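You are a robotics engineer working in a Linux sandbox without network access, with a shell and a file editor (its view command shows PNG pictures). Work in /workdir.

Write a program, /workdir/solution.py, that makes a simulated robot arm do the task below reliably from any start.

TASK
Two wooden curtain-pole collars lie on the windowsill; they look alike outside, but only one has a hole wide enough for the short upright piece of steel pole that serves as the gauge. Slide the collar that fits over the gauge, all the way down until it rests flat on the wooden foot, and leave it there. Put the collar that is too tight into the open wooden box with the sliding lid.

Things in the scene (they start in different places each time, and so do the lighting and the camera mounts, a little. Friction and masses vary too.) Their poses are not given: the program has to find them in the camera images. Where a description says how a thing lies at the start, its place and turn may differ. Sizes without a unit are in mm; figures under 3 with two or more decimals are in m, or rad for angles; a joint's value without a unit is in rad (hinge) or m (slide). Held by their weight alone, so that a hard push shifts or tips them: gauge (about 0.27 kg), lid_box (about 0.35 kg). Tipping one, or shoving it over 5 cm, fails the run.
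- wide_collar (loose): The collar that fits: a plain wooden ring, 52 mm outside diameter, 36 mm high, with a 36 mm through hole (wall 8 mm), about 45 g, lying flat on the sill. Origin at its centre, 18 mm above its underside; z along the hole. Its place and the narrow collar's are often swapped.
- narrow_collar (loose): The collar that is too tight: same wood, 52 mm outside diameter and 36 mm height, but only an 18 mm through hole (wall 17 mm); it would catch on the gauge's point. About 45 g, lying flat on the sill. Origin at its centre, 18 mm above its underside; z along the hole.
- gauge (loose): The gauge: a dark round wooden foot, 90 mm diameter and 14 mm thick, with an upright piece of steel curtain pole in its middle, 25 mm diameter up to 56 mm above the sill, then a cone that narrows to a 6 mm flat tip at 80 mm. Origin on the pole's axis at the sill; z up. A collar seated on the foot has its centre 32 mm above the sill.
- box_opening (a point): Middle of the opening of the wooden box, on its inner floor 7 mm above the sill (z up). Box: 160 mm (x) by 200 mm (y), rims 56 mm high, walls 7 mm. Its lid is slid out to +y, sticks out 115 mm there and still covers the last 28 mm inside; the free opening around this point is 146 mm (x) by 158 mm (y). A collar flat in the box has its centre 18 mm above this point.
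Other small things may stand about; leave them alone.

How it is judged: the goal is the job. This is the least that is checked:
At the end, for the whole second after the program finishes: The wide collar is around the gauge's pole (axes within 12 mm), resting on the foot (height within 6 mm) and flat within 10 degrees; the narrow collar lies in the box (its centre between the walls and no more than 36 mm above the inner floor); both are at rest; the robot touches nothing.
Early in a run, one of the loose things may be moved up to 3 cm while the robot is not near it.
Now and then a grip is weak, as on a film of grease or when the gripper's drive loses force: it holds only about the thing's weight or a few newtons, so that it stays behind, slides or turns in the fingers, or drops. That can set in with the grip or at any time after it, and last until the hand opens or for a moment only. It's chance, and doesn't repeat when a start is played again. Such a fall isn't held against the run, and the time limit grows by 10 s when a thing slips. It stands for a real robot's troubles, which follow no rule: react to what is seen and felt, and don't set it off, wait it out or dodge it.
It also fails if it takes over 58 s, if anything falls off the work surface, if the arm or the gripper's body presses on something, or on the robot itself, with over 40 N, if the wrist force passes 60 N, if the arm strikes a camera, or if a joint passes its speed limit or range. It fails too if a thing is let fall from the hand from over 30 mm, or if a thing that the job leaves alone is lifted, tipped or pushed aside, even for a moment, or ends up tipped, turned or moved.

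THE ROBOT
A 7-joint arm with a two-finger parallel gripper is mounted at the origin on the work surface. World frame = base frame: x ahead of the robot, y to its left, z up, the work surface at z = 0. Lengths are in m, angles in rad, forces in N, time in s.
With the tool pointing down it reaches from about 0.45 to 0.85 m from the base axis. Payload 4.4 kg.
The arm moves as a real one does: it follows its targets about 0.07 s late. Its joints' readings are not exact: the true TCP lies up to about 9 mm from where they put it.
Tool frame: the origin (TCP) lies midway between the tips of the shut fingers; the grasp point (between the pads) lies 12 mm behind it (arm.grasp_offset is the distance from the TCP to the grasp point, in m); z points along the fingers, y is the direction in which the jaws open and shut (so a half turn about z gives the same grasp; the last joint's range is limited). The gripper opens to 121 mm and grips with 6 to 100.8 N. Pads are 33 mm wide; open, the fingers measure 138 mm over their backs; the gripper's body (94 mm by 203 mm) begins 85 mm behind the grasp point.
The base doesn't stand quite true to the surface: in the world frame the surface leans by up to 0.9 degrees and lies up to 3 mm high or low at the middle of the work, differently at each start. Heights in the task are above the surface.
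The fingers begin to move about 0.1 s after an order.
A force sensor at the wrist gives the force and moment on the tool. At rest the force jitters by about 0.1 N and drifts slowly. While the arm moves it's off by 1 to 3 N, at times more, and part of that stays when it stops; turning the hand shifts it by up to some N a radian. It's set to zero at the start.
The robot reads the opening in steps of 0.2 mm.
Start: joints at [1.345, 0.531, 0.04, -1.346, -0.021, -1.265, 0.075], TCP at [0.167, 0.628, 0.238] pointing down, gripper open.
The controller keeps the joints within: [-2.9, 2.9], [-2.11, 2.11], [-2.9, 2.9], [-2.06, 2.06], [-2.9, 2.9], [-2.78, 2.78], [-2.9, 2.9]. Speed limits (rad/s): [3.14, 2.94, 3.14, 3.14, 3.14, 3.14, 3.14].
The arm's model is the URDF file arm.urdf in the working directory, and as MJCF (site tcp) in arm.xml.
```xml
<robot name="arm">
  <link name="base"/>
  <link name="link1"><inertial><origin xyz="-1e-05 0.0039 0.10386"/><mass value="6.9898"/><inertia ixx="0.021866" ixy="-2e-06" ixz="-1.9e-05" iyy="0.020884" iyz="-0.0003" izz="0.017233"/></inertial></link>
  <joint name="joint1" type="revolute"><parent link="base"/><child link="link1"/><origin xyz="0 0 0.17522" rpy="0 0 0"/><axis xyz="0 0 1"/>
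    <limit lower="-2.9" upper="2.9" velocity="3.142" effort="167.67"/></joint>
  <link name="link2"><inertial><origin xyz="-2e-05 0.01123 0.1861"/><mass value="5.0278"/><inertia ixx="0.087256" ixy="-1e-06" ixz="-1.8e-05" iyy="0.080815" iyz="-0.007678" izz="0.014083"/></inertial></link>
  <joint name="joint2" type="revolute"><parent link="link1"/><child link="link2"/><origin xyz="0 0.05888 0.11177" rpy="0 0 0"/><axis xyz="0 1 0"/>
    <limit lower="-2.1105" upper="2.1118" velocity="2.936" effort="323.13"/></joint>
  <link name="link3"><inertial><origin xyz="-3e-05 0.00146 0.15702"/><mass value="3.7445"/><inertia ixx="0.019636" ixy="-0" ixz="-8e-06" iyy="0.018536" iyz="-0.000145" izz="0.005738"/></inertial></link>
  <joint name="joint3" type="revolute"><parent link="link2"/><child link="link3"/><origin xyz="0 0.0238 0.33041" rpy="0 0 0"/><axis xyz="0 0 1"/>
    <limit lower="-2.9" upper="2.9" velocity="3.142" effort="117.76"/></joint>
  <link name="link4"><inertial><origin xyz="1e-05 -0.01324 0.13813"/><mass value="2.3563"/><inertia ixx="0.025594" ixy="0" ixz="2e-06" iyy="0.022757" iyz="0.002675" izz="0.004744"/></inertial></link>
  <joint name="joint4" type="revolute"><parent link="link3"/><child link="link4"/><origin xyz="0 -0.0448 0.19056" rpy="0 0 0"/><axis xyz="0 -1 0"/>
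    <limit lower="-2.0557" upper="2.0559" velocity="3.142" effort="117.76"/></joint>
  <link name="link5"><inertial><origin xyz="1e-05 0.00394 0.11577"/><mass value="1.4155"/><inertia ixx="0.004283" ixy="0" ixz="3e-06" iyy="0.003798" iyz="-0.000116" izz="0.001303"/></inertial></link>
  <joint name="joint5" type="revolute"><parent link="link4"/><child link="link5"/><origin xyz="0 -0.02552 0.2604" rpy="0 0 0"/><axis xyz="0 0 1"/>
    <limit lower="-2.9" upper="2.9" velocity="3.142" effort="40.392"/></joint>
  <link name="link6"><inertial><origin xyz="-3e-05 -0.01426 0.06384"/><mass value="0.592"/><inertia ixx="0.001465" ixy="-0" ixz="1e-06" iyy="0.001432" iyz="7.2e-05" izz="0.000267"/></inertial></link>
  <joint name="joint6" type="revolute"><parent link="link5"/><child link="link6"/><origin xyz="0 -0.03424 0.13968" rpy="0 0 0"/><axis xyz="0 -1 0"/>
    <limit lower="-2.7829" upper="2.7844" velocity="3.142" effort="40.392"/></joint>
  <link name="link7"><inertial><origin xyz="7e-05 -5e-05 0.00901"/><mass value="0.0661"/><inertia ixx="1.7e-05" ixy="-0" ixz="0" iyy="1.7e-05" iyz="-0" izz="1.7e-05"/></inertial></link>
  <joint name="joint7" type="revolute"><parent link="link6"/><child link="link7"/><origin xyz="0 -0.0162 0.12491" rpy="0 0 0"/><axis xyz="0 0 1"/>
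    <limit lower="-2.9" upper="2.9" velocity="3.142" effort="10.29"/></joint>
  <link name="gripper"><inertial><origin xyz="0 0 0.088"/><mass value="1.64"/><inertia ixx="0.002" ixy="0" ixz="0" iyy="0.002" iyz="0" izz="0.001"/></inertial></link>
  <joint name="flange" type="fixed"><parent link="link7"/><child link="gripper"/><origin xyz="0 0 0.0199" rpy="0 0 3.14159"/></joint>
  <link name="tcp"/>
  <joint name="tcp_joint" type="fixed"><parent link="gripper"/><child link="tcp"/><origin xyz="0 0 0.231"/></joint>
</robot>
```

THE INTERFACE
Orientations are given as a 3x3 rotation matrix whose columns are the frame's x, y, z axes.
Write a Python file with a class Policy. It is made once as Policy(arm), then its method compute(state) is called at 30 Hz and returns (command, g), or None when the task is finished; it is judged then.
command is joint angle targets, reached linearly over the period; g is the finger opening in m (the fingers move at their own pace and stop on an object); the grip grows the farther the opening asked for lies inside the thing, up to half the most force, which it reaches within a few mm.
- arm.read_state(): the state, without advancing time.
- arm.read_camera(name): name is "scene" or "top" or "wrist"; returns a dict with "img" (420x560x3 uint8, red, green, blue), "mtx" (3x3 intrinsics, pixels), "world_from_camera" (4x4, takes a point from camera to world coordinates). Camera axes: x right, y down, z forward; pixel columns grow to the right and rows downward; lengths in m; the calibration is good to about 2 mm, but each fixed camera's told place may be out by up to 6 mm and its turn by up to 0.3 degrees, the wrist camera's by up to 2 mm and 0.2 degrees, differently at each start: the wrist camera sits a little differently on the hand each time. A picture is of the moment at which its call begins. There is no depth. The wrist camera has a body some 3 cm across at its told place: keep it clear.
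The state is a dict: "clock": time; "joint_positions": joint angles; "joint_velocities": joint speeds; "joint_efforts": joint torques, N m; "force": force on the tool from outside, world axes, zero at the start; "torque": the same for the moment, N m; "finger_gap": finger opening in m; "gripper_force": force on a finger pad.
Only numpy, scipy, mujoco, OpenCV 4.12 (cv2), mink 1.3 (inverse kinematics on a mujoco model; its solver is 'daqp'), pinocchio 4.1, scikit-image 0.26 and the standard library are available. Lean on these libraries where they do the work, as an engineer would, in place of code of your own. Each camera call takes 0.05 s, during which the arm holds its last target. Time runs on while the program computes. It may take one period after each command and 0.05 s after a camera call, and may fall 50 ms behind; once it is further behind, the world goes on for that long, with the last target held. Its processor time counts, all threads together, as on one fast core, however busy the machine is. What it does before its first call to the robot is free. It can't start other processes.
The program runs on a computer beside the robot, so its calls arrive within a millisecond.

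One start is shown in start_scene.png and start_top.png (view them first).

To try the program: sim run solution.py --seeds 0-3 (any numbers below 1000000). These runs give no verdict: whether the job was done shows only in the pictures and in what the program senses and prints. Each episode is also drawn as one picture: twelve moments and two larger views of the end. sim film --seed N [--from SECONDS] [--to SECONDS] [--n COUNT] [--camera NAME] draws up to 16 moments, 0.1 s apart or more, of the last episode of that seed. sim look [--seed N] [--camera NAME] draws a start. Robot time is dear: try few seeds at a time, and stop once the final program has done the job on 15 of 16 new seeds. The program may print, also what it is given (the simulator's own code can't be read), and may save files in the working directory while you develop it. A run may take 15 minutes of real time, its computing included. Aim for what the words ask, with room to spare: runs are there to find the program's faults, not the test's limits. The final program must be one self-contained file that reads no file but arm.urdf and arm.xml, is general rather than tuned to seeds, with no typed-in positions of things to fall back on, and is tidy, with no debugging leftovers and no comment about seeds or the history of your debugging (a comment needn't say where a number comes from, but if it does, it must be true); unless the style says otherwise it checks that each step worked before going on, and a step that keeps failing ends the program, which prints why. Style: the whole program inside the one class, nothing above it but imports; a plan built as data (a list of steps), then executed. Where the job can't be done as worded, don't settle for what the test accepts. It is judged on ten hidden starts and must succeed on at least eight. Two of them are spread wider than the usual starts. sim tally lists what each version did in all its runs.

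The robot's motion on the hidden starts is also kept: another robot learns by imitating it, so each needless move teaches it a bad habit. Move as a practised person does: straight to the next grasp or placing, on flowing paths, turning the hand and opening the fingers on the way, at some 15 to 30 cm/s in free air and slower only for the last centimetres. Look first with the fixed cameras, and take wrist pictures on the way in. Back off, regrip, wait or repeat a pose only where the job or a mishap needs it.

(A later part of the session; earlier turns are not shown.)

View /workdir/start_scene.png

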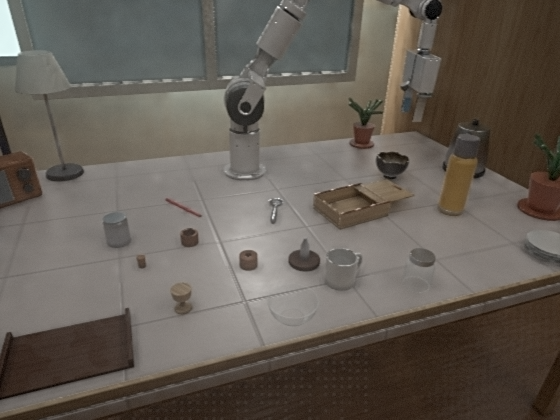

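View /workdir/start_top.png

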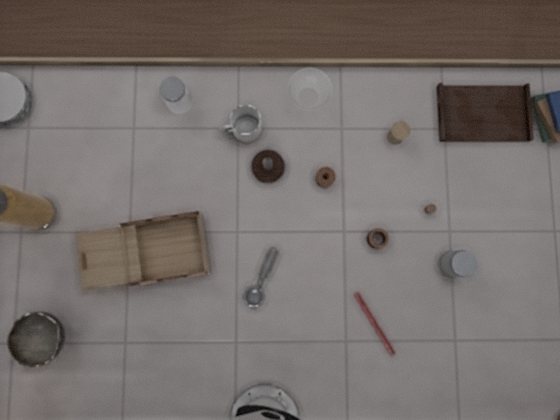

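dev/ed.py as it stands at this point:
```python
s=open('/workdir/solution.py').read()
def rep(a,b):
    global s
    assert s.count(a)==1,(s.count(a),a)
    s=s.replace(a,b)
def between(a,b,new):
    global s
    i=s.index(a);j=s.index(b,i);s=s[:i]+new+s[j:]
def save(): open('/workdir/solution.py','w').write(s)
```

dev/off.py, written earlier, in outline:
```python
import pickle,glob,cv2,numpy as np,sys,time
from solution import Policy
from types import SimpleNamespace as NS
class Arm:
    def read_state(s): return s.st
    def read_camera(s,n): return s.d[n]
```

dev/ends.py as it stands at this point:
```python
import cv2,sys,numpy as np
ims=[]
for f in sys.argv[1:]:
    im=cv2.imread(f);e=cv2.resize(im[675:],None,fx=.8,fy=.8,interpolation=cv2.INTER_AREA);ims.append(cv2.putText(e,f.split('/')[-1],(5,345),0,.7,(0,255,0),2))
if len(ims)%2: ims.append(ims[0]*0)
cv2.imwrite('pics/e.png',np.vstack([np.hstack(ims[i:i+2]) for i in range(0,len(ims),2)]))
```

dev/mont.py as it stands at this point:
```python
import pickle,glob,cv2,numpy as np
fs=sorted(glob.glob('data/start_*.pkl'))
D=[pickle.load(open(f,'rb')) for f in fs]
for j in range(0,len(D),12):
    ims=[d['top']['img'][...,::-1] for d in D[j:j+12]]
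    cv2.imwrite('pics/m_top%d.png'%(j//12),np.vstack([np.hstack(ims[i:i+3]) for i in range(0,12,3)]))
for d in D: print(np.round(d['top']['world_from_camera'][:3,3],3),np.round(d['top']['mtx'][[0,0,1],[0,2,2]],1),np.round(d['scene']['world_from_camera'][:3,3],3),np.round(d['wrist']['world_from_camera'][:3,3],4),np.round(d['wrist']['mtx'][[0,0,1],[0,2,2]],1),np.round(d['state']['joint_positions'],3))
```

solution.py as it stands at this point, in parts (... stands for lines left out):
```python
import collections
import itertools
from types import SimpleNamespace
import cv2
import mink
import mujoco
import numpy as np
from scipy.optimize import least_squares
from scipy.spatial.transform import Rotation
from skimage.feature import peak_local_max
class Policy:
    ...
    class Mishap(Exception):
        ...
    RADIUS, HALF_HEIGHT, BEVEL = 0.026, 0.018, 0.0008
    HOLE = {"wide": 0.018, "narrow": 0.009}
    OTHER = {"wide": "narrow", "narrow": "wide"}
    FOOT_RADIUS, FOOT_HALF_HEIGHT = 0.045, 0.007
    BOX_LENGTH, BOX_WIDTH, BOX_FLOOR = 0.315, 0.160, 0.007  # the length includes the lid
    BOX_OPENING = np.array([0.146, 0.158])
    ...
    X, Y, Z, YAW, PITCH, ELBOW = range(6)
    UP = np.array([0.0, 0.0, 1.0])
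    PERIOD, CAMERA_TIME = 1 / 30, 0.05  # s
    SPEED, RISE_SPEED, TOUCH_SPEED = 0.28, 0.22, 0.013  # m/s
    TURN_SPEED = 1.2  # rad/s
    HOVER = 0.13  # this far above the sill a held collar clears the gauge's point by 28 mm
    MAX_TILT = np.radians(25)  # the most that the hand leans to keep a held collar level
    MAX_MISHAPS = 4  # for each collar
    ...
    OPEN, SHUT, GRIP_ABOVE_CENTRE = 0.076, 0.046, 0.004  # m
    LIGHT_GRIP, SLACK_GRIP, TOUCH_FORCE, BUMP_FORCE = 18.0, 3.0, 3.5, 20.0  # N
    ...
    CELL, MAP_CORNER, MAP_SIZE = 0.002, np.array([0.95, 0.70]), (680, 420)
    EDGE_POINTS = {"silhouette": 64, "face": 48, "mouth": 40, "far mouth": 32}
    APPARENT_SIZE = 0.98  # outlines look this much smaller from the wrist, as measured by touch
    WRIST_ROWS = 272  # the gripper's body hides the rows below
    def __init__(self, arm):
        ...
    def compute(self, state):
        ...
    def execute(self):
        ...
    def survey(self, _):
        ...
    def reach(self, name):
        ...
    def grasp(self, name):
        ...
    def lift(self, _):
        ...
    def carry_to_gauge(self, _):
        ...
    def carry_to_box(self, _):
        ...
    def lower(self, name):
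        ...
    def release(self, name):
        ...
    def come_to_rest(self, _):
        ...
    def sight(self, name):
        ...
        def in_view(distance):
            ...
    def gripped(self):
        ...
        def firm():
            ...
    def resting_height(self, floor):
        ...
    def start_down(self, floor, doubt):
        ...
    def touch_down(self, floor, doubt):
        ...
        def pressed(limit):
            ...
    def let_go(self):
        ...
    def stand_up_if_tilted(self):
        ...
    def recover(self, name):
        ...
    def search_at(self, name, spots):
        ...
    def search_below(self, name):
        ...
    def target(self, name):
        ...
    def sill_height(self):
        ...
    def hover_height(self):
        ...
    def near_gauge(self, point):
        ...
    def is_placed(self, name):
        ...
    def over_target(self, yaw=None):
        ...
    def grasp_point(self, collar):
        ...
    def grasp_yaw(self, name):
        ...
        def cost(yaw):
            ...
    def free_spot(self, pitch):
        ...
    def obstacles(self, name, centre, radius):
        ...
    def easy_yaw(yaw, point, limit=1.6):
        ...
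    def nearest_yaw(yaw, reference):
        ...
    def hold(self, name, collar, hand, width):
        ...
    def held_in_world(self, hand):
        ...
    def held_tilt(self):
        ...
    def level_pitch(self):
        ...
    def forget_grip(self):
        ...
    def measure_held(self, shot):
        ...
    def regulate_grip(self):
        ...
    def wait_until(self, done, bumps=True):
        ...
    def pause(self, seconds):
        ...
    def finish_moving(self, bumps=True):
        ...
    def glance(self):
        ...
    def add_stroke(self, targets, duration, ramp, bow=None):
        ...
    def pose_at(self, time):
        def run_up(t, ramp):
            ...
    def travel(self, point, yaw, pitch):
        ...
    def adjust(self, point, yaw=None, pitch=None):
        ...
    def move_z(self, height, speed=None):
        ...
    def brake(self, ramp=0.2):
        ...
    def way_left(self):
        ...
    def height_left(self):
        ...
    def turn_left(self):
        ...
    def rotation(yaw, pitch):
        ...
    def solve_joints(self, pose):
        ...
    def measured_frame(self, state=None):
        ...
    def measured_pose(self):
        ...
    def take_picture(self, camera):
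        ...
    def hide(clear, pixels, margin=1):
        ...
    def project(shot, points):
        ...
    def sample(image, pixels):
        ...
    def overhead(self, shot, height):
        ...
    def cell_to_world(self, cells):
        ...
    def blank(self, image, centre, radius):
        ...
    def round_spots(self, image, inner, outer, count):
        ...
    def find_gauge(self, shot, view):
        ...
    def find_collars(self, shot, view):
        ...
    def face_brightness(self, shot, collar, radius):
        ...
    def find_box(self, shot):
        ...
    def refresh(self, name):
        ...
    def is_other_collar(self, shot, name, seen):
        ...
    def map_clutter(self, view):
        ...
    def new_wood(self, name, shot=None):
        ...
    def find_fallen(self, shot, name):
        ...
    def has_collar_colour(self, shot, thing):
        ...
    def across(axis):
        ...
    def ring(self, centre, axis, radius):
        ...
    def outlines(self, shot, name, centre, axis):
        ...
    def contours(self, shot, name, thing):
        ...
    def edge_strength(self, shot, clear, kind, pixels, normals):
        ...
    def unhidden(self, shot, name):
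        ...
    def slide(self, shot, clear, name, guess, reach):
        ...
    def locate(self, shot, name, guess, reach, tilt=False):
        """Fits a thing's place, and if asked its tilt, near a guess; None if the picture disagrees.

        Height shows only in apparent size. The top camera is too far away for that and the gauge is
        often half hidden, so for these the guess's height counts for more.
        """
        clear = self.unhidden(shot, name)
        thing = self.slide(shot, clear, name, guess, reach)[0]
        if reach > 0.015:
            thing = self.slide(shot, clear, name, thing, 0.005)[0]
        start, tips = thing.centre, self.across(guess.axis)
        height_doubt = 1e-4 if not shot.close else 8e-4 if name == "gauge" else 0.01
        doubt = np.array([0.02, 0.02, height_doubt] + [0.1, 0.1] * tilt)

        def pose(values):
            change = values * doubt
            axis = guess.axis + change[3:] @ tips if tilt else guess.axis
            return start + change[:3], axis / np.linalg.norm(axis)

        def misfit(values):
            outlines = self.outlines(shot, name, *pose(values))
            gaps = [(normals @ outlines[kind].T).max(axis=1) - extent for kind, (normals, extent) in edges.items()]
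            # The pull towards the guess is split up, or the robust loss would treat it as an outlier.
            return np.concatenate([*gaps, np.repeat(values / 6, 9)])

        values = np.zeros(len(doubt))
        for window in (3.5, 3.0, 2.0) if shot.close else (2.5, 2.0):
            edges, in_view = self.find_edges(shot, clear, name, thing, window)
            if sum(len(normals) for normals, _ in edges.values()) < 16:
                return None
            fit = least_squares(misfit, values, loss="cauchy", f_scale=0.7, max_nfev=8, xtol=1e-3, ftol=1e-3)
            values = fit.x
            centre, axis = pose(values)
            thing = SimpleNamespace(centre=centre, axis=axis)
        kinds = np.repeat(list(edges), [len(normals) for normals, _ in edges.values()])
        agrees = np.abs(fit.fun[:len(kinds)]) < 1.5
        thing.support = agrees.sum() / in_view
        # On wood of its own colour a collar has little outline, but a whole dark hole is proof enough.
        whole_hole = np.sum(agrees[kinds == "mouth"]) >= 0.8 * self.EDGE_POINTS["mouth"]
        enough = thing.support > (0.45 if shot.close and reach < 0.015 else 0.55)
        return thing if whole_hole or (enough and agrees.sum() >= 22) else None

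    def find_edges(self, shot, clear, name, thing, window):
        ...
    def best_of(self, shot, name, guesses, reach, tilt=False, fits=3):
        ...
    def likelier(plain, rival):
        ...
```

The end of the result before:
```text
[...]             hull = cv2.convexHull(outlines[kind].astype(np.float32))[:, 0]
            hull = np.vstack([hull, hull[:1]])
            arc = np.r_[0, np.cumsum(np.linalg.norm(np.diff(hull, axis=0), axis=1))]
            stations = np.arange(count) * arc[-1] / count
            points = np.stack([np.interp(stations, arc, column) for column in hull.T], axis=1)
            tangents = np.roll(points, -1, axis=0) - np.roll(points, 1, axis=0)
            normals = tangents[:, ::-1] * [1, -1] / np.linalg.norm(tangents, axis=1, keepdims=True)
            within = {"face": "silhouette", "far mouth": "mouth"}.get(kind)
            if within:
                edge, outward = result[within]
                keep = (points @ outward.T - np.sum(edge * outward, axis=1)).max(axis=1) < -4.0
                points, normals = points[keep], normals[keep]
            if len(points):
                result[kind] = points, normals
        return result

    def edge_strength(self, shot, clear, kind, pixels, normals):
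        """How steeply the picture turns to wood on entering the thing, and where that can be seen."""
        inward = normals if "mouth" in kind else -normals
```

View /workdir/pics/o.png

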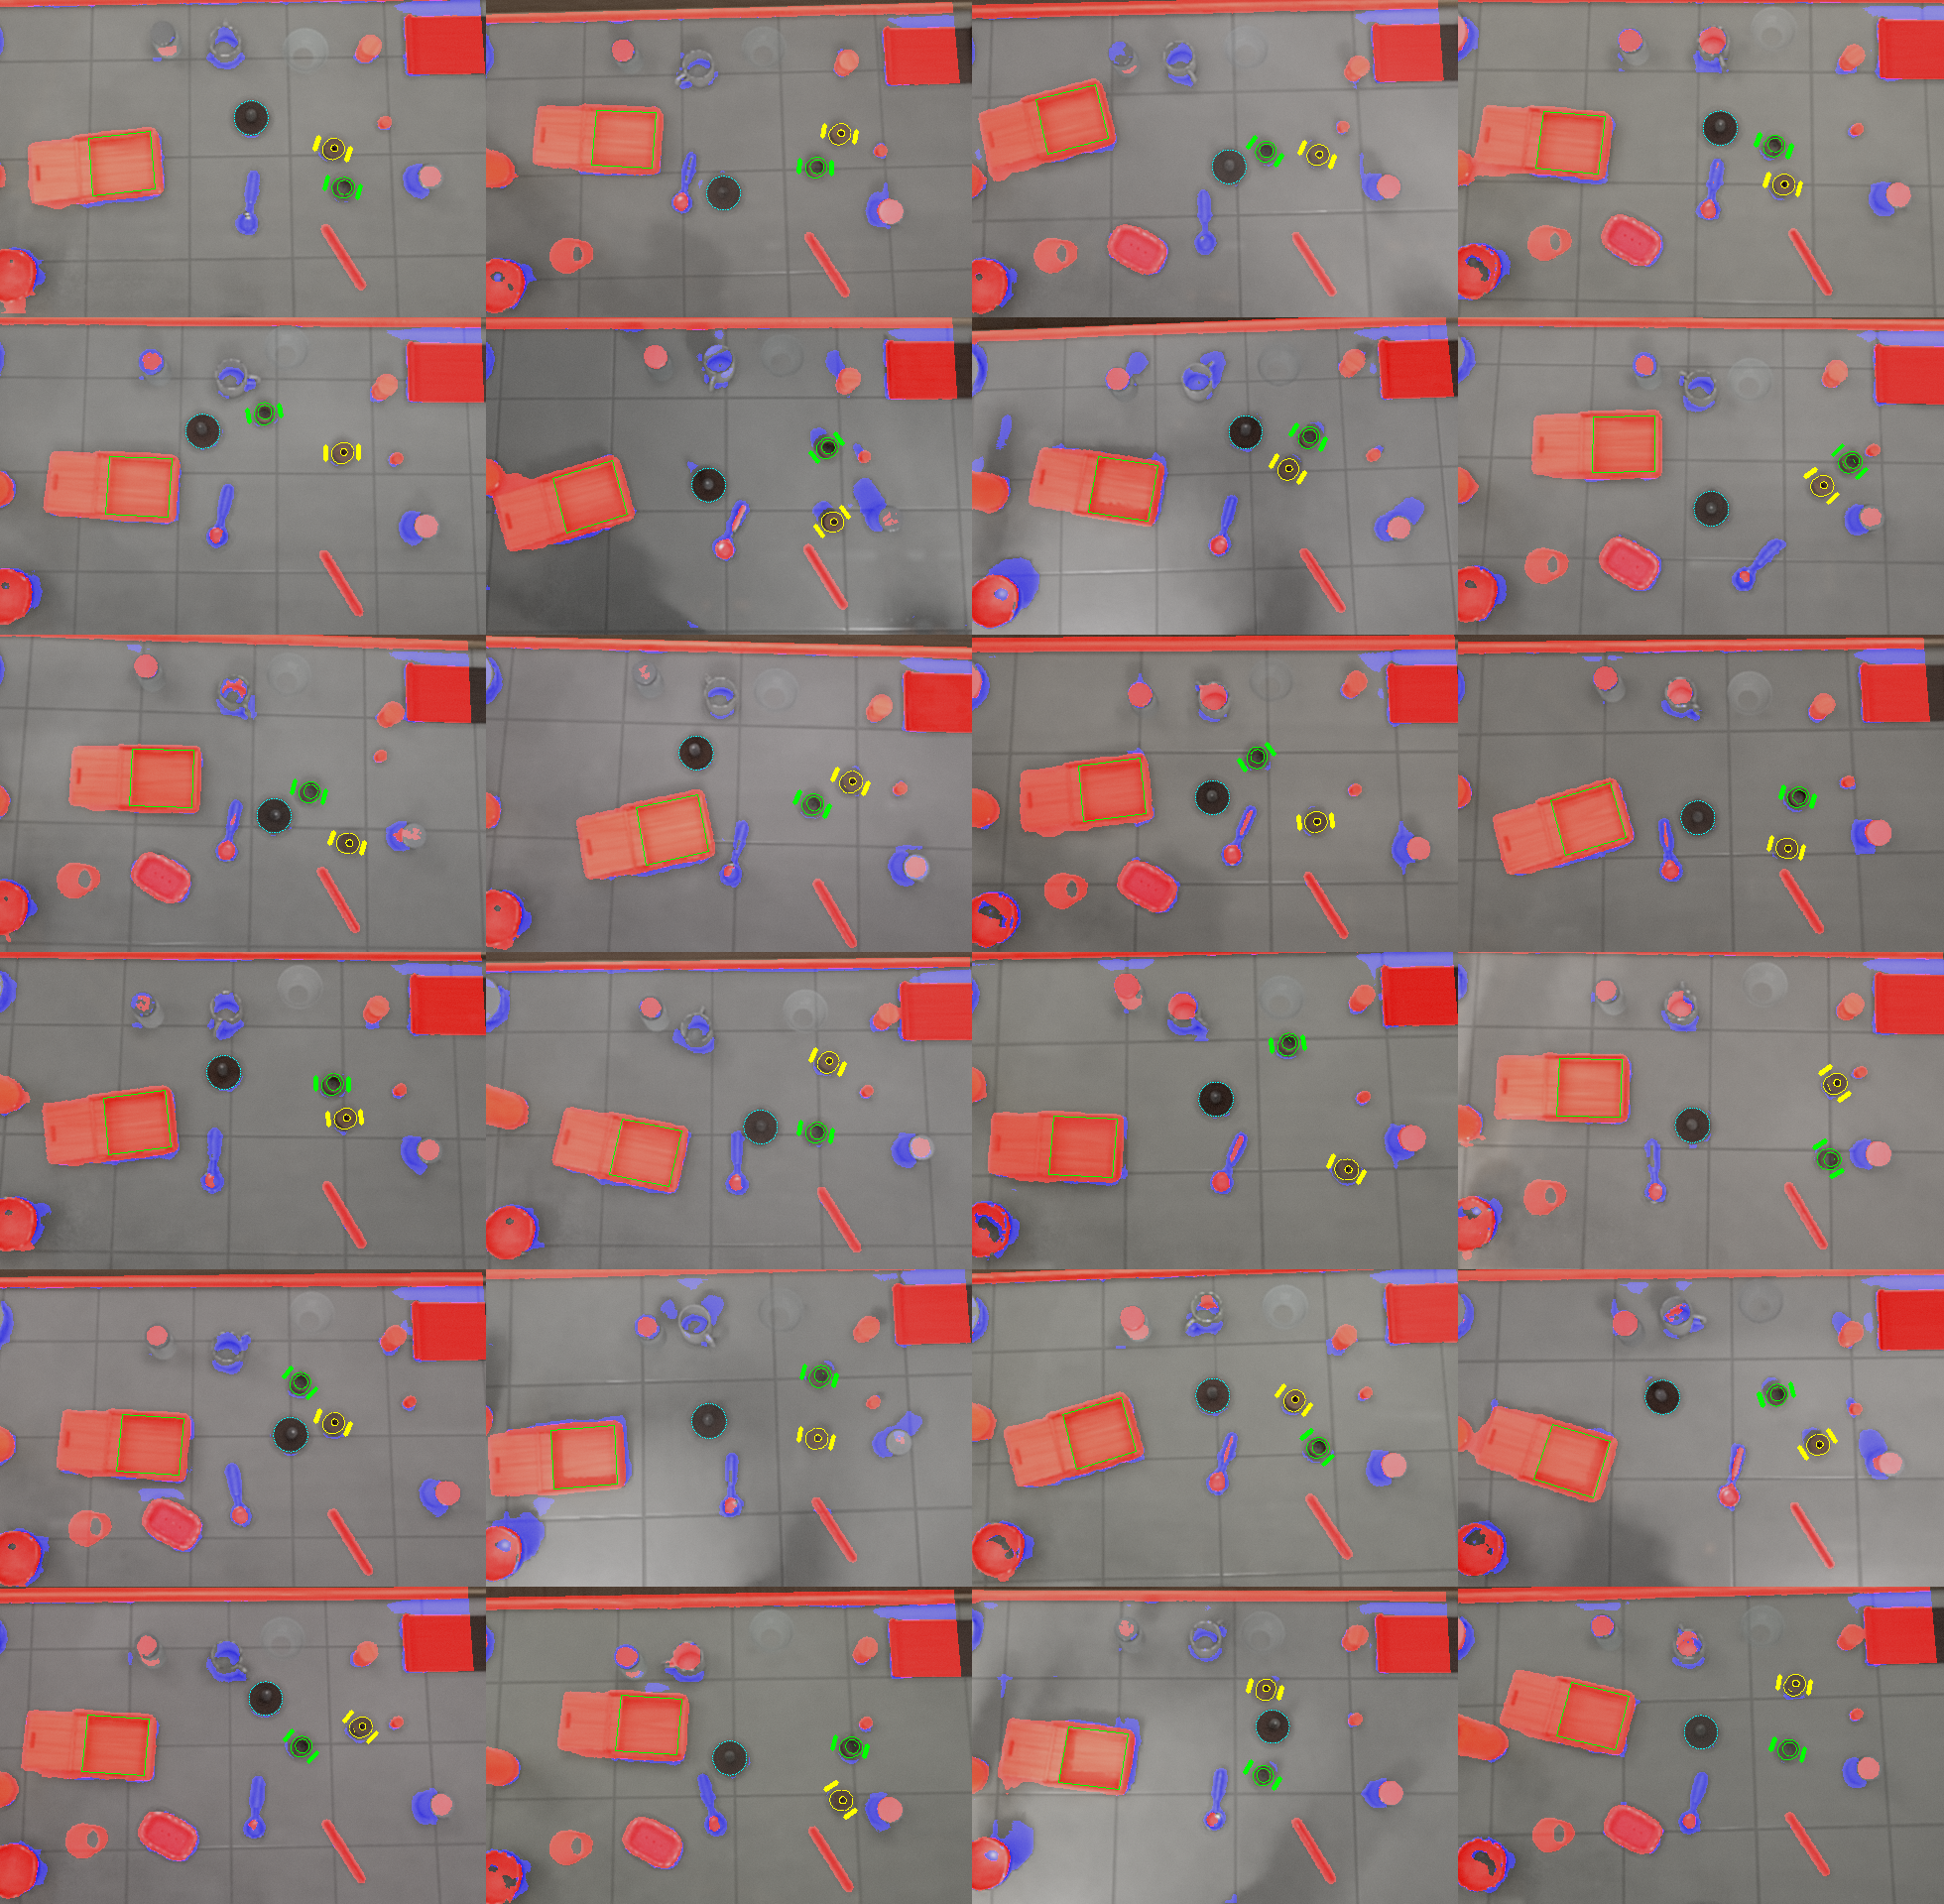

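```bash
cd /workdir/dev; python3 - <<'E'
from ed import *
rep('thing.support > (0.45 if shot.close and reach < 0.015 else 0.55)','thing.support > (0.55 if reach > 0.015 else 0.45 if shot.close else 0.4)')
save()
E
cd ..; mv data/old/* data/; cat > dev/sv.py <<'E'
from off import *
bad=0;m=[]
for f in sorted(glob.glob('data/start_*.pkl')):
    a=Arm();a.d=pickle.load(open(f,'rb'));a.st=a.d['state'];p=Policy(a);p.state=a.st;p.goal=p.measured_pose();list(p.survey(None))
    print(*[np.round(p.things[n].centre[:2],2) for n in('wide','narrow','gauge')],round(p.things['box'].axis[1],2),end=' | ')
E
ls data/start* | wc -l; python3 dev/sv.py; echo; sim run solution.py --seeds 2000-2007
```

```text
25
[ 0.53 -0.31] [ 0.38 -0.2 ] [ 0.52 -0.15] 0.99 | [ 0.54 -0.29] [ 0.37 -0.37] [ 0.54 -0.05] 0.96 | [ 0.41 -0.44] [ 0.5  -0.16] [0.46 0.05] 1.0 | [ 0.42 -0.15] [ 0.54 -0.26] [ 0.51 -0.09] 0.98 | [ 0.6  -0.28] [ 0.51 -0.15] [0.55 0.06] 0.98 | [ 0.66 -0.19] [ 0.48 -0.24] [ 0.59 -0.09] 0.96 | [ 0.61 -0.09] [ 0.47 -0.2 ] [ 0.46 -0.03] 1.0 | [ 0.6  -0.25] [ 0.52 -0.13] [0.65 0.11] 0.98 | [ 0.37 -0.26] [ 0.56 -0.38] [ 0.49 -0.04] 0.98 | [ 0.48 -0.22] [ 0.59 -0.2 ] [ 0.5 -0.1] 0.98 | [ 0.53 -0.13] [ 0.42 -0.38] [0.53 0.  ] 0.97 | [ 0.5 -0.3] [ 0.4  -0.33] [ 0.44 -0.07] 1.0 | [ 0.59 -0.22] [ 0.51 -0.28] [0.55 0.05] 0.98 | [ 0.54 -0.09] [ 0.55 -0.2 ] [0.45 0.05] 1.0 | [ 0.38 -0.23] [ 0.65 -0.25] [ 0.53 -0.1 ] 0.96 | [ 0.42 -0.26] [ 0.52 -0.27] [ 0.6  -0.12] 0.99 | [ 0.35 -0.31] [ 0.59 -0.19] [0.6  0.07] 0.98 | [ 0.38 -0.38] [ 0.6  -0.24] [ 0.64 -0.08] 1.0 | [ 0.47 -0.33] [ 0.55 -0.24] [0.57 0.12] 1.0 | [ 0.57 -0.26] [ 0.66 -0.21] [ 0.55 -0.01] 1.0 | [ 0.44 -0.27] [ 0.66 -0.18] [ 0.52 -0.07] 0.98 | [ 0.61 -0.17] [ 0.52 -0.3 ] [0.54 0.02] 0.97 | [ 0.54 -0.28] [ 0.47 -0.36] [ 0.53 -0.09] 0.96 | [ 0.59 -0.26] [ 0.53 -0.13] [ 0.62 -0.02] 0.99 | [ 0.59 -0.19] [ 0.44 -0.27] [0.53 0.06] 0.97 | 
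seed 2000: ran (18.48 s, 0.1 s of it while the program computed)
  peaks (forces smoothed over 0.04 s; joint_speed as a share of its limit): {'wrist_N': 13.78, 'joint_speed': 0.32}
  printed:
    Done at 17.2 s: the wide collar is on the gauge, the narrow one in the box.
seed 2001: ran (17.88 s, 0.1 s of it while the program computed)
  peaks (forces smoothed over 0.04 s; joint_speed as a share of its limit): {'wrist_N': 12.96, 'joint_speed': 0.27}
  printed:
    Done at 16.6 s: the wide collar is on the gauge, the narrow one in the box.
seed 2002: ran (18.62 s, 0.11 s of it while the program computed)
  peaks (forces smoothed over 0.04 s; joint_speed as a share of its limit): {'wrist_N': 15.94, 'joint_speed': 0.29}
  printed:
    Done at 17.3 s: the wide collar is on the gauge, the narrow one in the box.
seed 2003: ran (18.77 s, 0.1 s of it while the program computed)
  peaks (forces smoothed over 0.04 s; joint_speed as a share of its limit): {'wrist_N': 17.36, 'joint_speed': 0.26}
  printed:
    Done at 17.5 s: the wide collar is on the gauge, the narrow one in the box.
seed 2004: ran (17.25 s, 0.07 s of it while the program computed)
  peaks (forces smoothed over 0.04 s; joint_speed as a share of its limit): {'wrist_N': 15.78, 'joint_speed': 0.28}
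  printed:
    Done at 15.9 s: the wide collar is on the gauge, the narrow one in the box.
seed 2005: ran (17.72 s, 0.07 s of it while the program computed)
  peaks (forces smoothed over 0.04 s; joint_speed as a share of its limit): {'wrist_N': 20.74, 'joint_speed': 0.25}
  printed:
    Done at 16.4 s: the wide collar is on the gauge, the narrow one in the box.
seed 2006: ran (18.52 s, 0.07 s of it while the program computed)
  peaks (forces smoothed over 0.04 s; joint_speed as a share of its limit): {'wrist_N': 23.84, 'joint_speed': 0.43}
  printed:
    Done at 17.2 s: the wide collar is on the gauge, the narrow one in the box.
seed 2007: ran (18.12 s, 0.07 s of it while the program computed)
  peaks (forces smoothed over 0.04 s; joint_speed as a share of its limit): {'wrist_N': 11.96, 'joint_speed': 0.37}
  printed:
    Done at 16.8 s: the wide collar is on the gauge, the narrow one in the box.
seed 2000 drawn, picture: /workdir/pics/film_89_2000.png
seed 2001 drawn, picture: /workdir/pics/film_89_2001.png
seed 2002 drawn, picture: /workdir/pics/film_89_2002.png
seed 2003 drawn, picture: /workdir/pics/film_89_2003.png
seed 2004 drawn, picture: /workdir/pics/film_89_2004.png
seed 2005 drawn, picture: /workdir/pics/film_89_2005.png
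seed 2006 drawn, picture: /workdir/pics/film_89_2006.png
seed 2007 drawn, picture: /workdir/pics/film_89_2007.png
8 run
```

```bash
cd /workdir; python3 dev/ends.py pics/film_89_*.png; sim run solution.py --seeds 2008-2015
```

View /workdir/pics/e.png

```text
seed 2008: ran (18.86 s, 0.07 s of it while the program computed)
  peaks (forces smoothed over 0.04 s; joint_speed as a share of its limit): {'wrist_N': 26.21, 'joint_speed': 0.26}
  printed:
    Done at 17.6 s: the wide collar is on the gauge, the narrow one in the box.
seed 2009: ran (18.13 s, 0.08 s of it while the program computed)
  peaks (forces smoothed over 0.04 s; joint_speed as a share of its limit): {'wrist_N': 13.47, 'joint_speed': 0.26}
  printed:
    Done at 16.8 s: the wide collar is on the gauge, the narrow one in the box.
seed 2010: ran (17.87 s, 0.08 s of it while the program computed)
  peaks (forces smoothed over 0.04 s; joint_speed as a share of its limit): {'wrist_N': 17.24, 'joint_speed': 0.25}
  printed:
    Done at 16.6 s: the wide collar is on the gauge, the narrow one in the box.
seed 2011: ran (18.66 s, 0.07 s of it while the program computed)
  peaks (forces smoothed over 0.04 s; joint_speed as a share of its limit): {'wrist_N': 15.91, 'joint_speed': 0.43}
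  printed:
    Done at 17.4 s: the wide collar is on the gauge, the narrow one in the box.
seed 2012: ran (18.89 s, 0.07 s of it while the program computed)
  peaks (forces smoothed over 0.04 s; joint_speed as a share of its limit): {'wrist_N': 20.48, 'joint_speed': 0.26}
  printed:
    Done at 17.6 s: the wide collar is on the gauge, the narrow one in the box.
seed 2013: ran (19.76 s, 0.07 s of it while the program computed)
  peaks (forces smoothed over 0.04 s; joint_speed as a share of its limit): {'wrist_N': 15.31, 'joint_speed': 0.28}
  printed:
    Done at 18.5 s: the wide collar is on the gauge, the narrow one in the box.
seed 2014: ran (16.82 s, 0.07 s of it while the program computed)
  peaks (forces smoothed over 0.04 s; joint_speed as a share of its limit): {'wrist_N': 18.03, 'joint_speed': 0.24}
  printed:
    Done at 15.5 s: the wide collar is on the gauge, the narrow one in the box.
seed 2015: ran (18.36 s, 0.07 s of it while the program computed)
  peaks (forces smoothed over 0.04 s; joint_speed as a share of its limit): {'wrist_N': 17.7, 'joint_speed': 0.2}
  printed:
    Done at 17.1 s: the wide collar is on the gauge, the narrow one in the box.
seed 2008 drawn, picture: /workdir/pics/film_97_2008.png
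seed 2009 drawn, picture: /workdir/pics/film_97_2009.png
seed 2010 drawn, picture: /workdir/pics/film_97_2010.png
seed 2011 drawn, picture: /workdir/pics/film_97_2011.png
seed 2012 drawn, picture: /workdir/pics/film_97_2012.png
seed 2013 drawn, picture: /workdir/pics/film_97_2013.png
seed 2014 drawn, picture: /workdir/pics/film_97_2014.png
seed 2015 drawn, picture: /workdir/pics/film_97_2015.png
8 run
```

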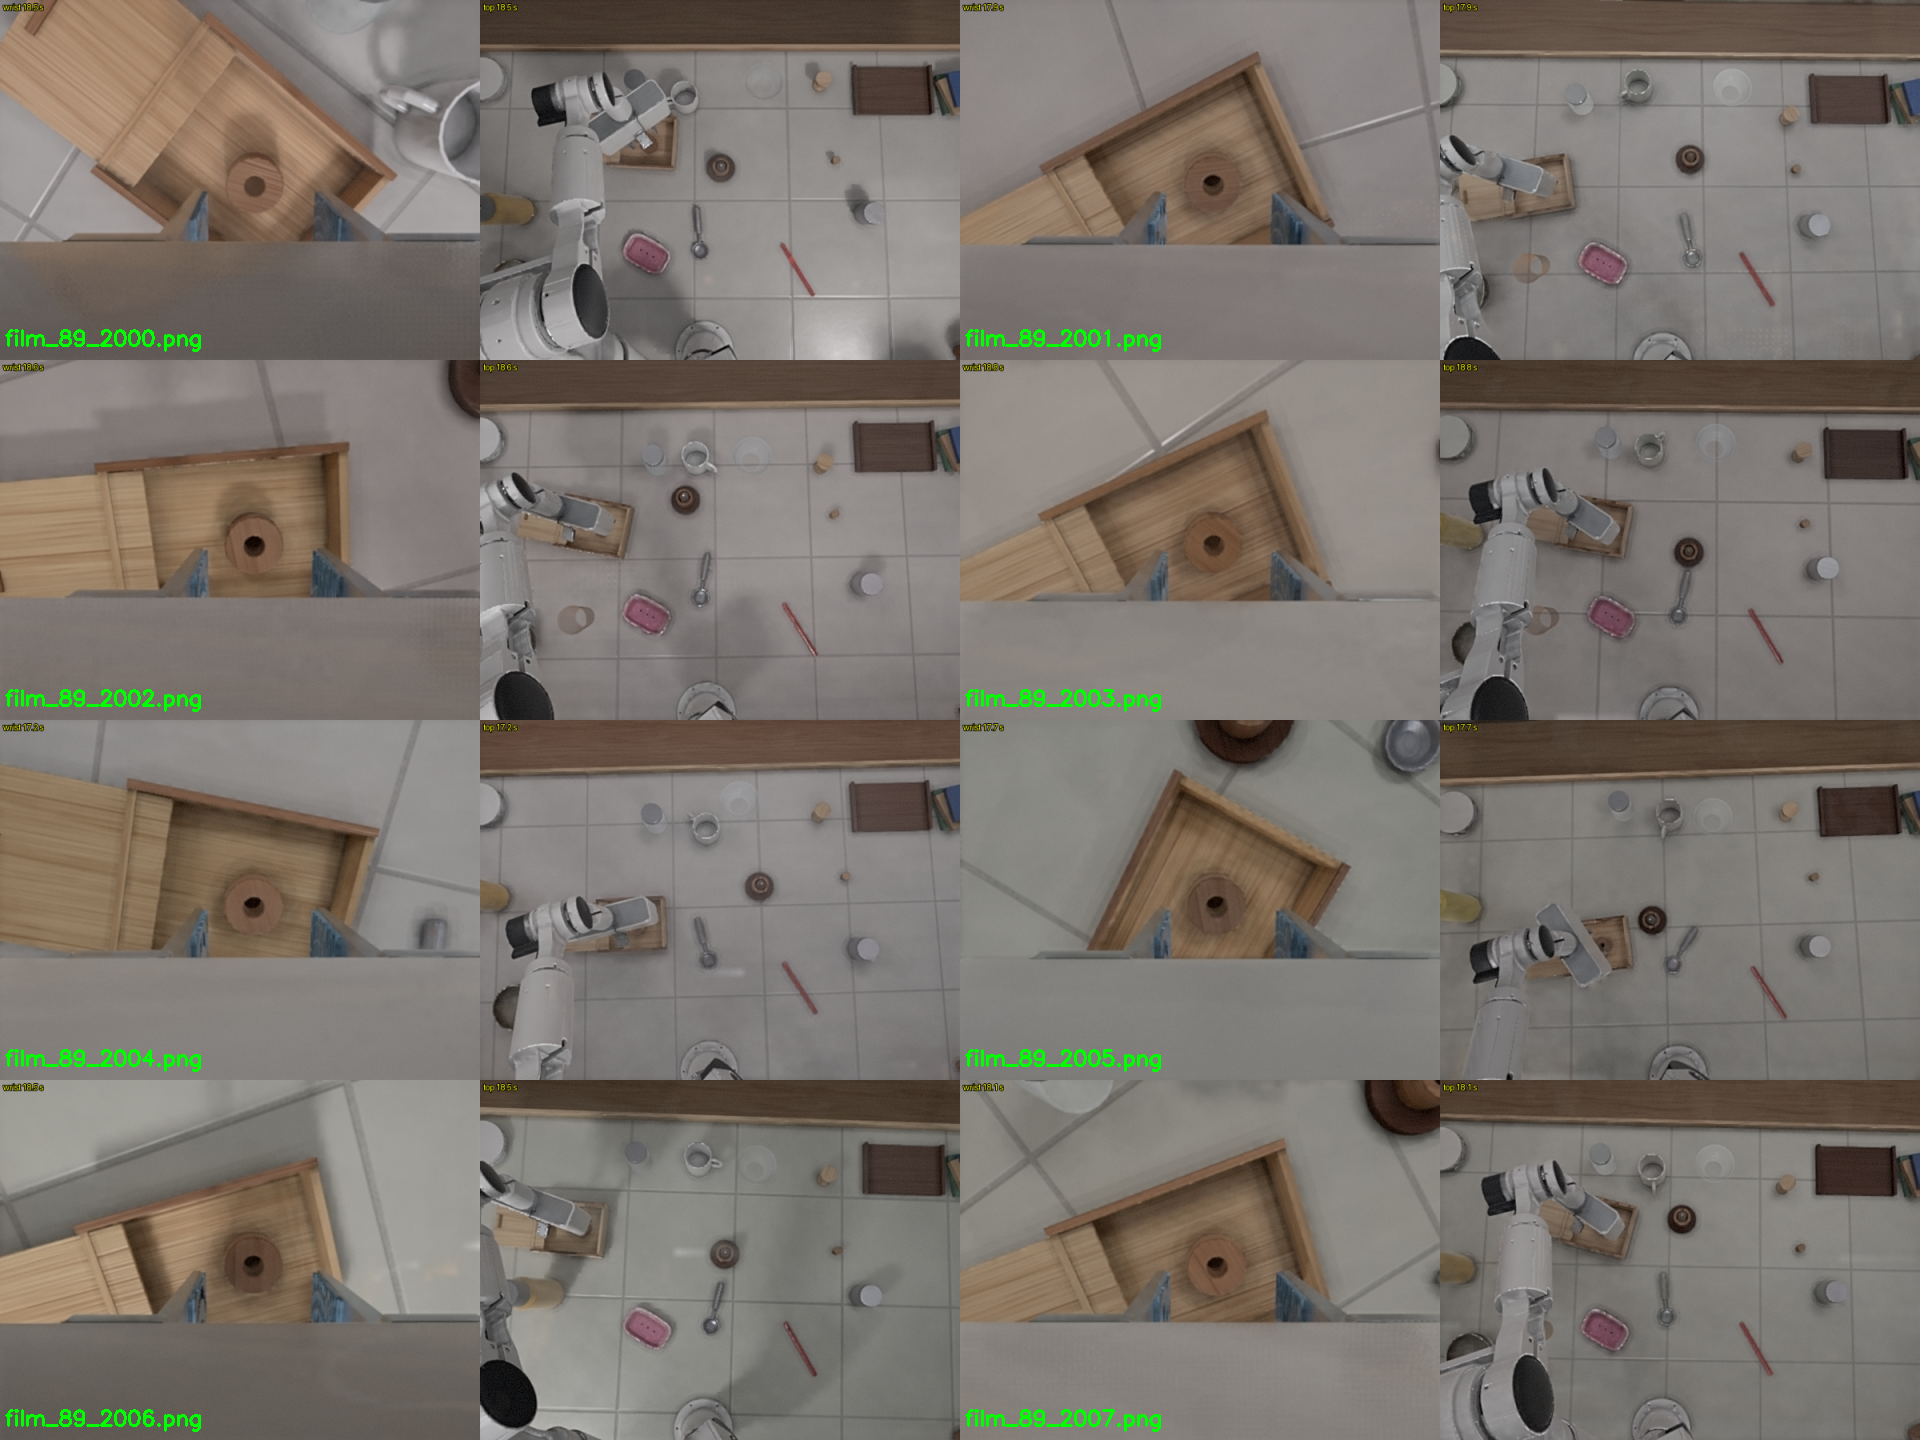

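```bash
cd /workdir; python3 dev/ends.py pics/film_97_*.png; sim film --seed 2008 --from 3.5 --to 11 --n 16 --camera wrist; sim tally solution.py | tail -8; rm -rf __pycache__; grep -n -i -E "seed|debug|pickle|open\(" solution.py
```

View /workdir/pics/e.png

```text
picture: /workdir/pics/part_1_2008.png
version 6, dev/logged_c.py: 3 runs, on seeds 10-12; peak wrist force 17 N, highest fall 89 mm, largest shift of a thing to be left alone 7 mm
version 7, dev/logged_d.py: 3 runs, on seeds 13-15; peak wrist force 6 N, highest fall 66 mm, largest shift of a thing to be left alone 0 mm
version 8, dev/logged_e.py: 1 runs, on seeds 16; peak wrist force 19 N, highest fall 0 mm, largest shift of a thing to be left alone 0 mm
version 9, dev/logged_f.py: 1 runs, on seeds 17; peak wrist force 22 N, highest fall 0 mm, largest shift of a thing to be left alone 0 mm
version 10, dev/logged_g.py: 1 runs, on seeds 19; peak wrist force 6 N, highest fall 0 mm, largest shift of a thing to be left alone 0 mm
version 11, dev/logged_g.py: 1 runs, on seeds 19; peak wrist force 28 N, highest fall 0 mm, largest shift of a thing to be left alone 0 mm
version 12, dev/logged_h.py: 6 runs, on seeds 20-25; peak wrist force 22 N, highest fall 0 mm, largest shift of a thing to be left alone 0 mm
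version 13, solution.py as it stands: 16 runs, on seeds 2000-2015; peak wrist force 26 N, highest fall 0 mm, largest shift of a thing to be left alone 0 mm
```

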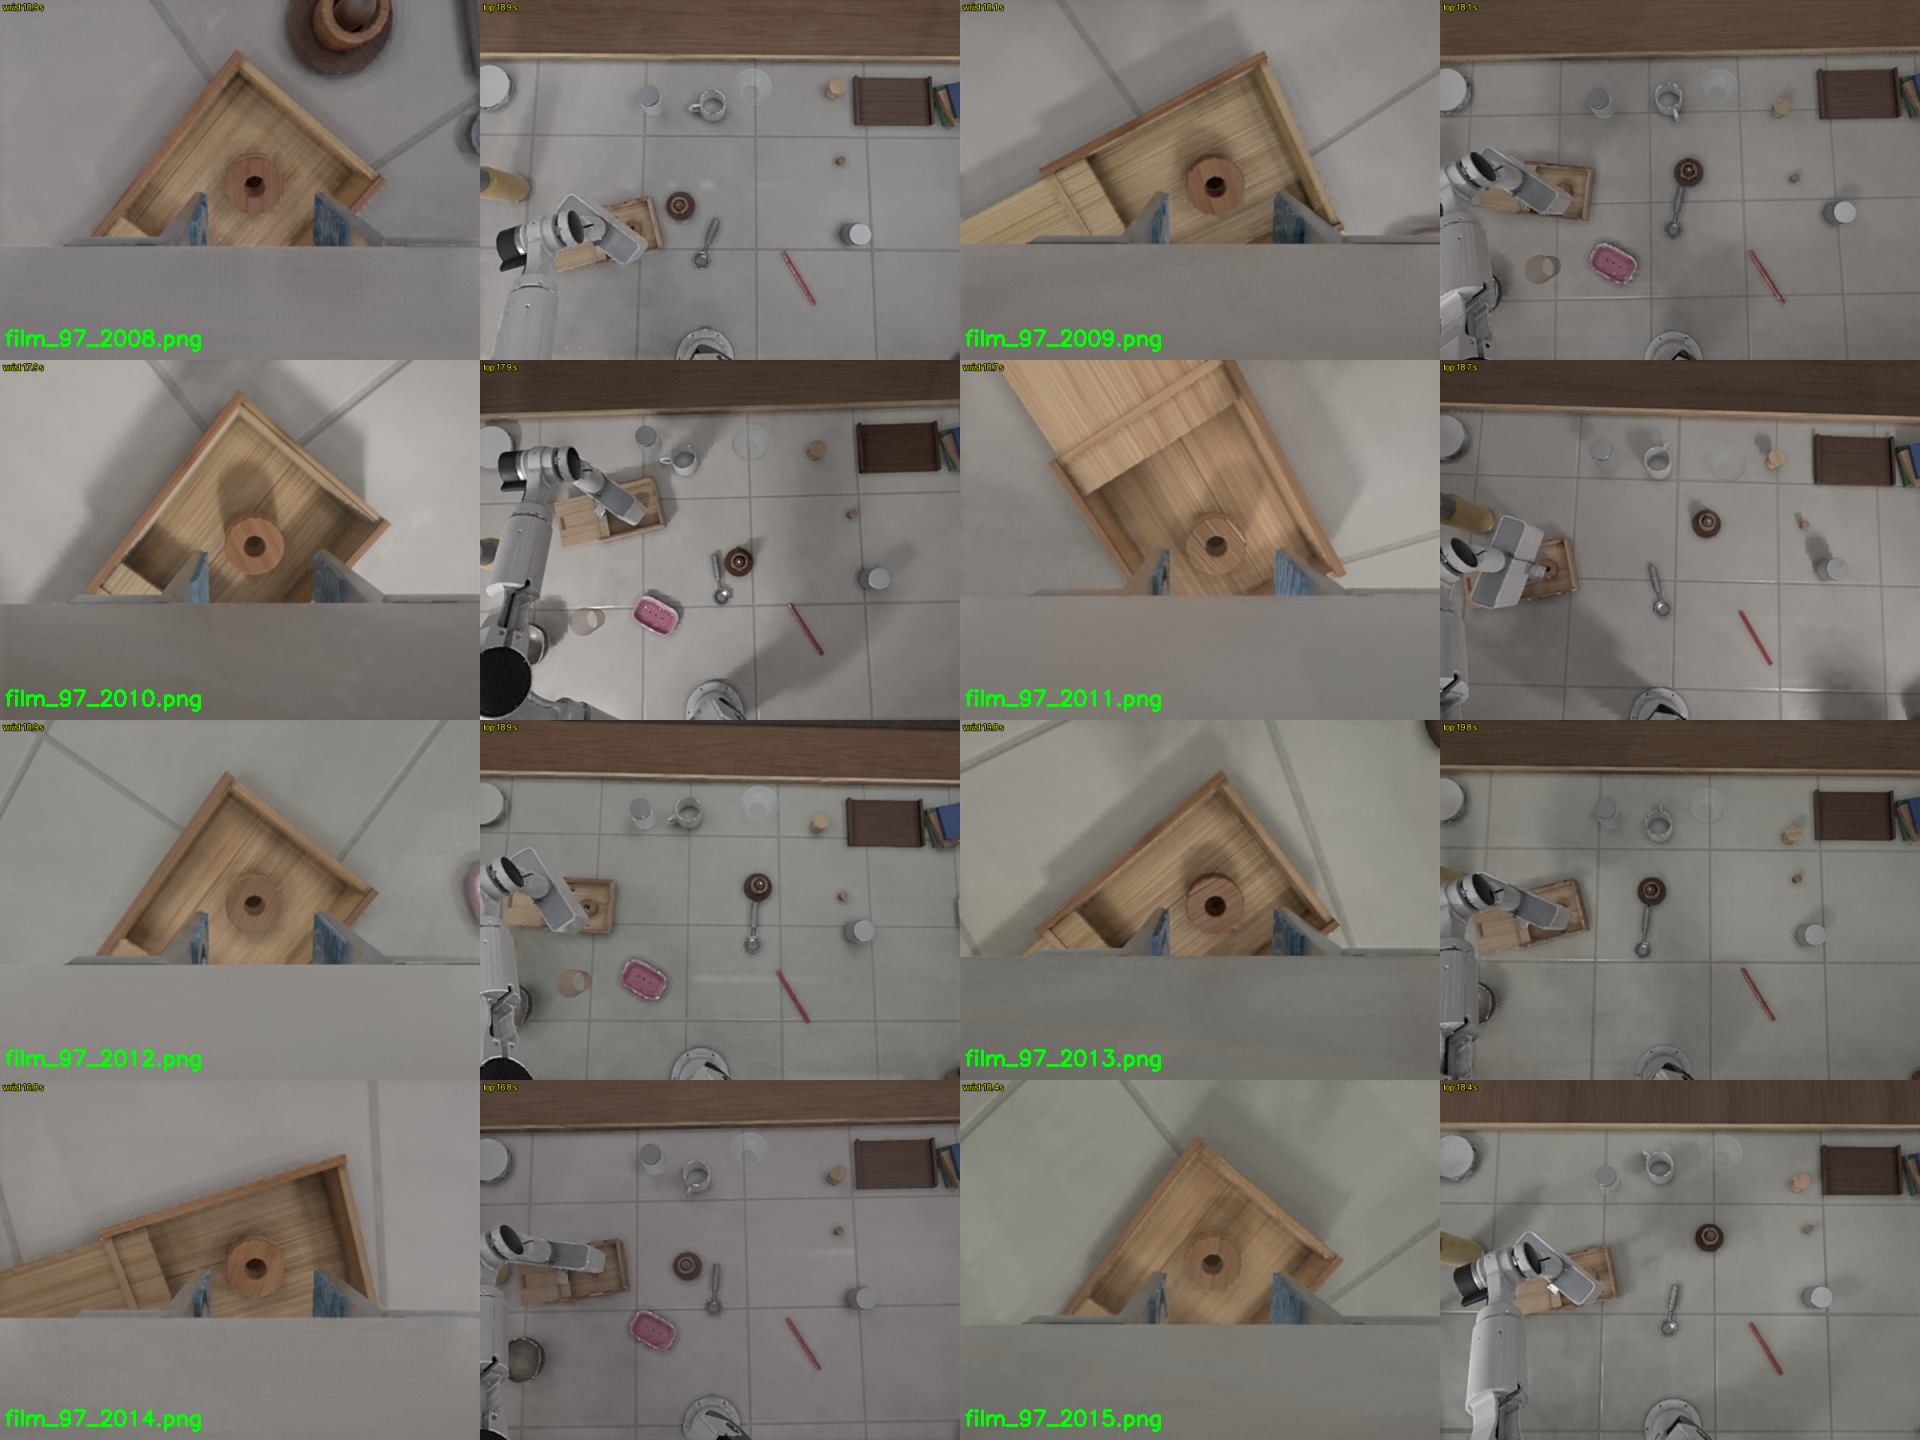

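View /workdir/pics/part_1_2008.png

```bash
cd /workdir; sim tally
```

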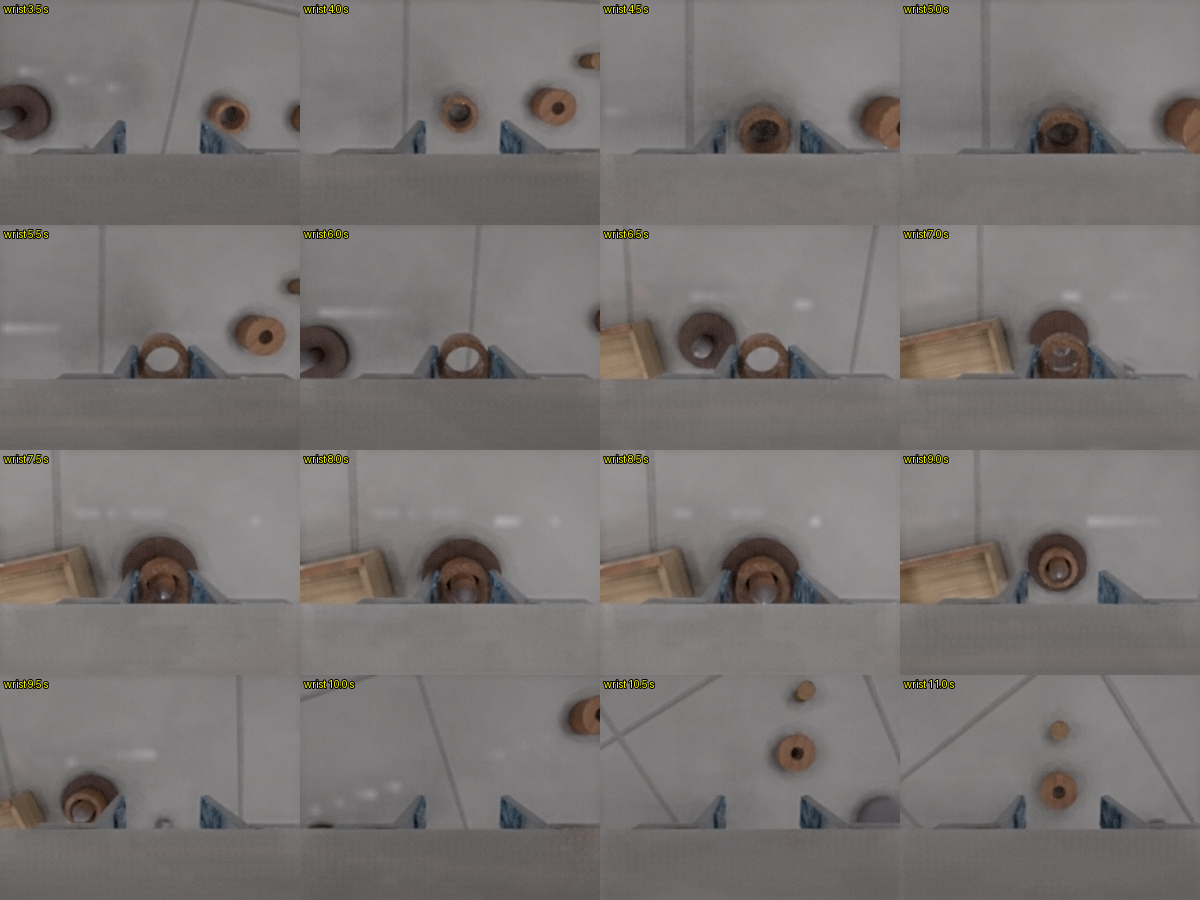

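```text
versions 1-1: 49 runs
version 2, dev/probe.py: 2 runs, on seeds 0,6; peak wrist force 22 N, highest fall 0 mm, largest shift of a thing to be left alone 0 mm
version 3, dev/logged_a.py: 4 runs, on seeds 0-3; peak wrist force 23 N, highest fall 0 mm, largest shift of a thing to be left alone 0 mm
version 4, dev/logged_b.py: 6 runs, on seeds 4-9; peak wrist force 41 N, highest fall 0 mm, largest shift of a thing to be left alone 0 mm
version 5, dev/cal.py: 4 runs, on seeds 4-7; peak wrist force 14 N, highest fall 0 mm, largest shift of a thing to be left alone 0 mm
version 6, dev/logged_c.py: 3 runs, on seeds 10-12; peak wrist force 17 N, highest fall 89 mm, largest shift of a thing to be left alone 7 mm
version 7, dev/logged_d.py: 3 runs, on seeds 13-15; peak wrist force 6 N, highest fall 66 mm, largest shift of a thing to be left alone 0 mm
version 8, dev/logged_e.py: 1 runs, on seeds 16; peak wrist force 19 N, highest fall 0 mm, largest shift of a thing to be left alone 0 mm
version 9, dev/logged_f.py: 1 runs, on seeds 17; peak wrist force 22 N, highest fall 0 mm, largest shift of a thing to be left alone 0 mm
version 10, dev/logged_g.py: 1 runs, on seeds 19; peak wrist force 6 N, highest fall 0 mm, largest shift of a thing to be left alone 0 mm
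version 11, dev/logged_g.py: 1 runs, on seeds 19; peak wrist force 28 N, highest fall 0 mm, largest shift of a thing to be left alone 0 mm
version 12, dev/logged_h.py: 6 runs, on seeds 20-25; peak wrist force 22 N, highest fall 0 mm, largest shift of a thing to be left alone 0 mm
version 13, solution.py as it stands: 16 runs, on seeds 2000-2015; peak wrist force 26 N, highest fall 0 mm, largest shift of a thing to be left alone 0 mm
```

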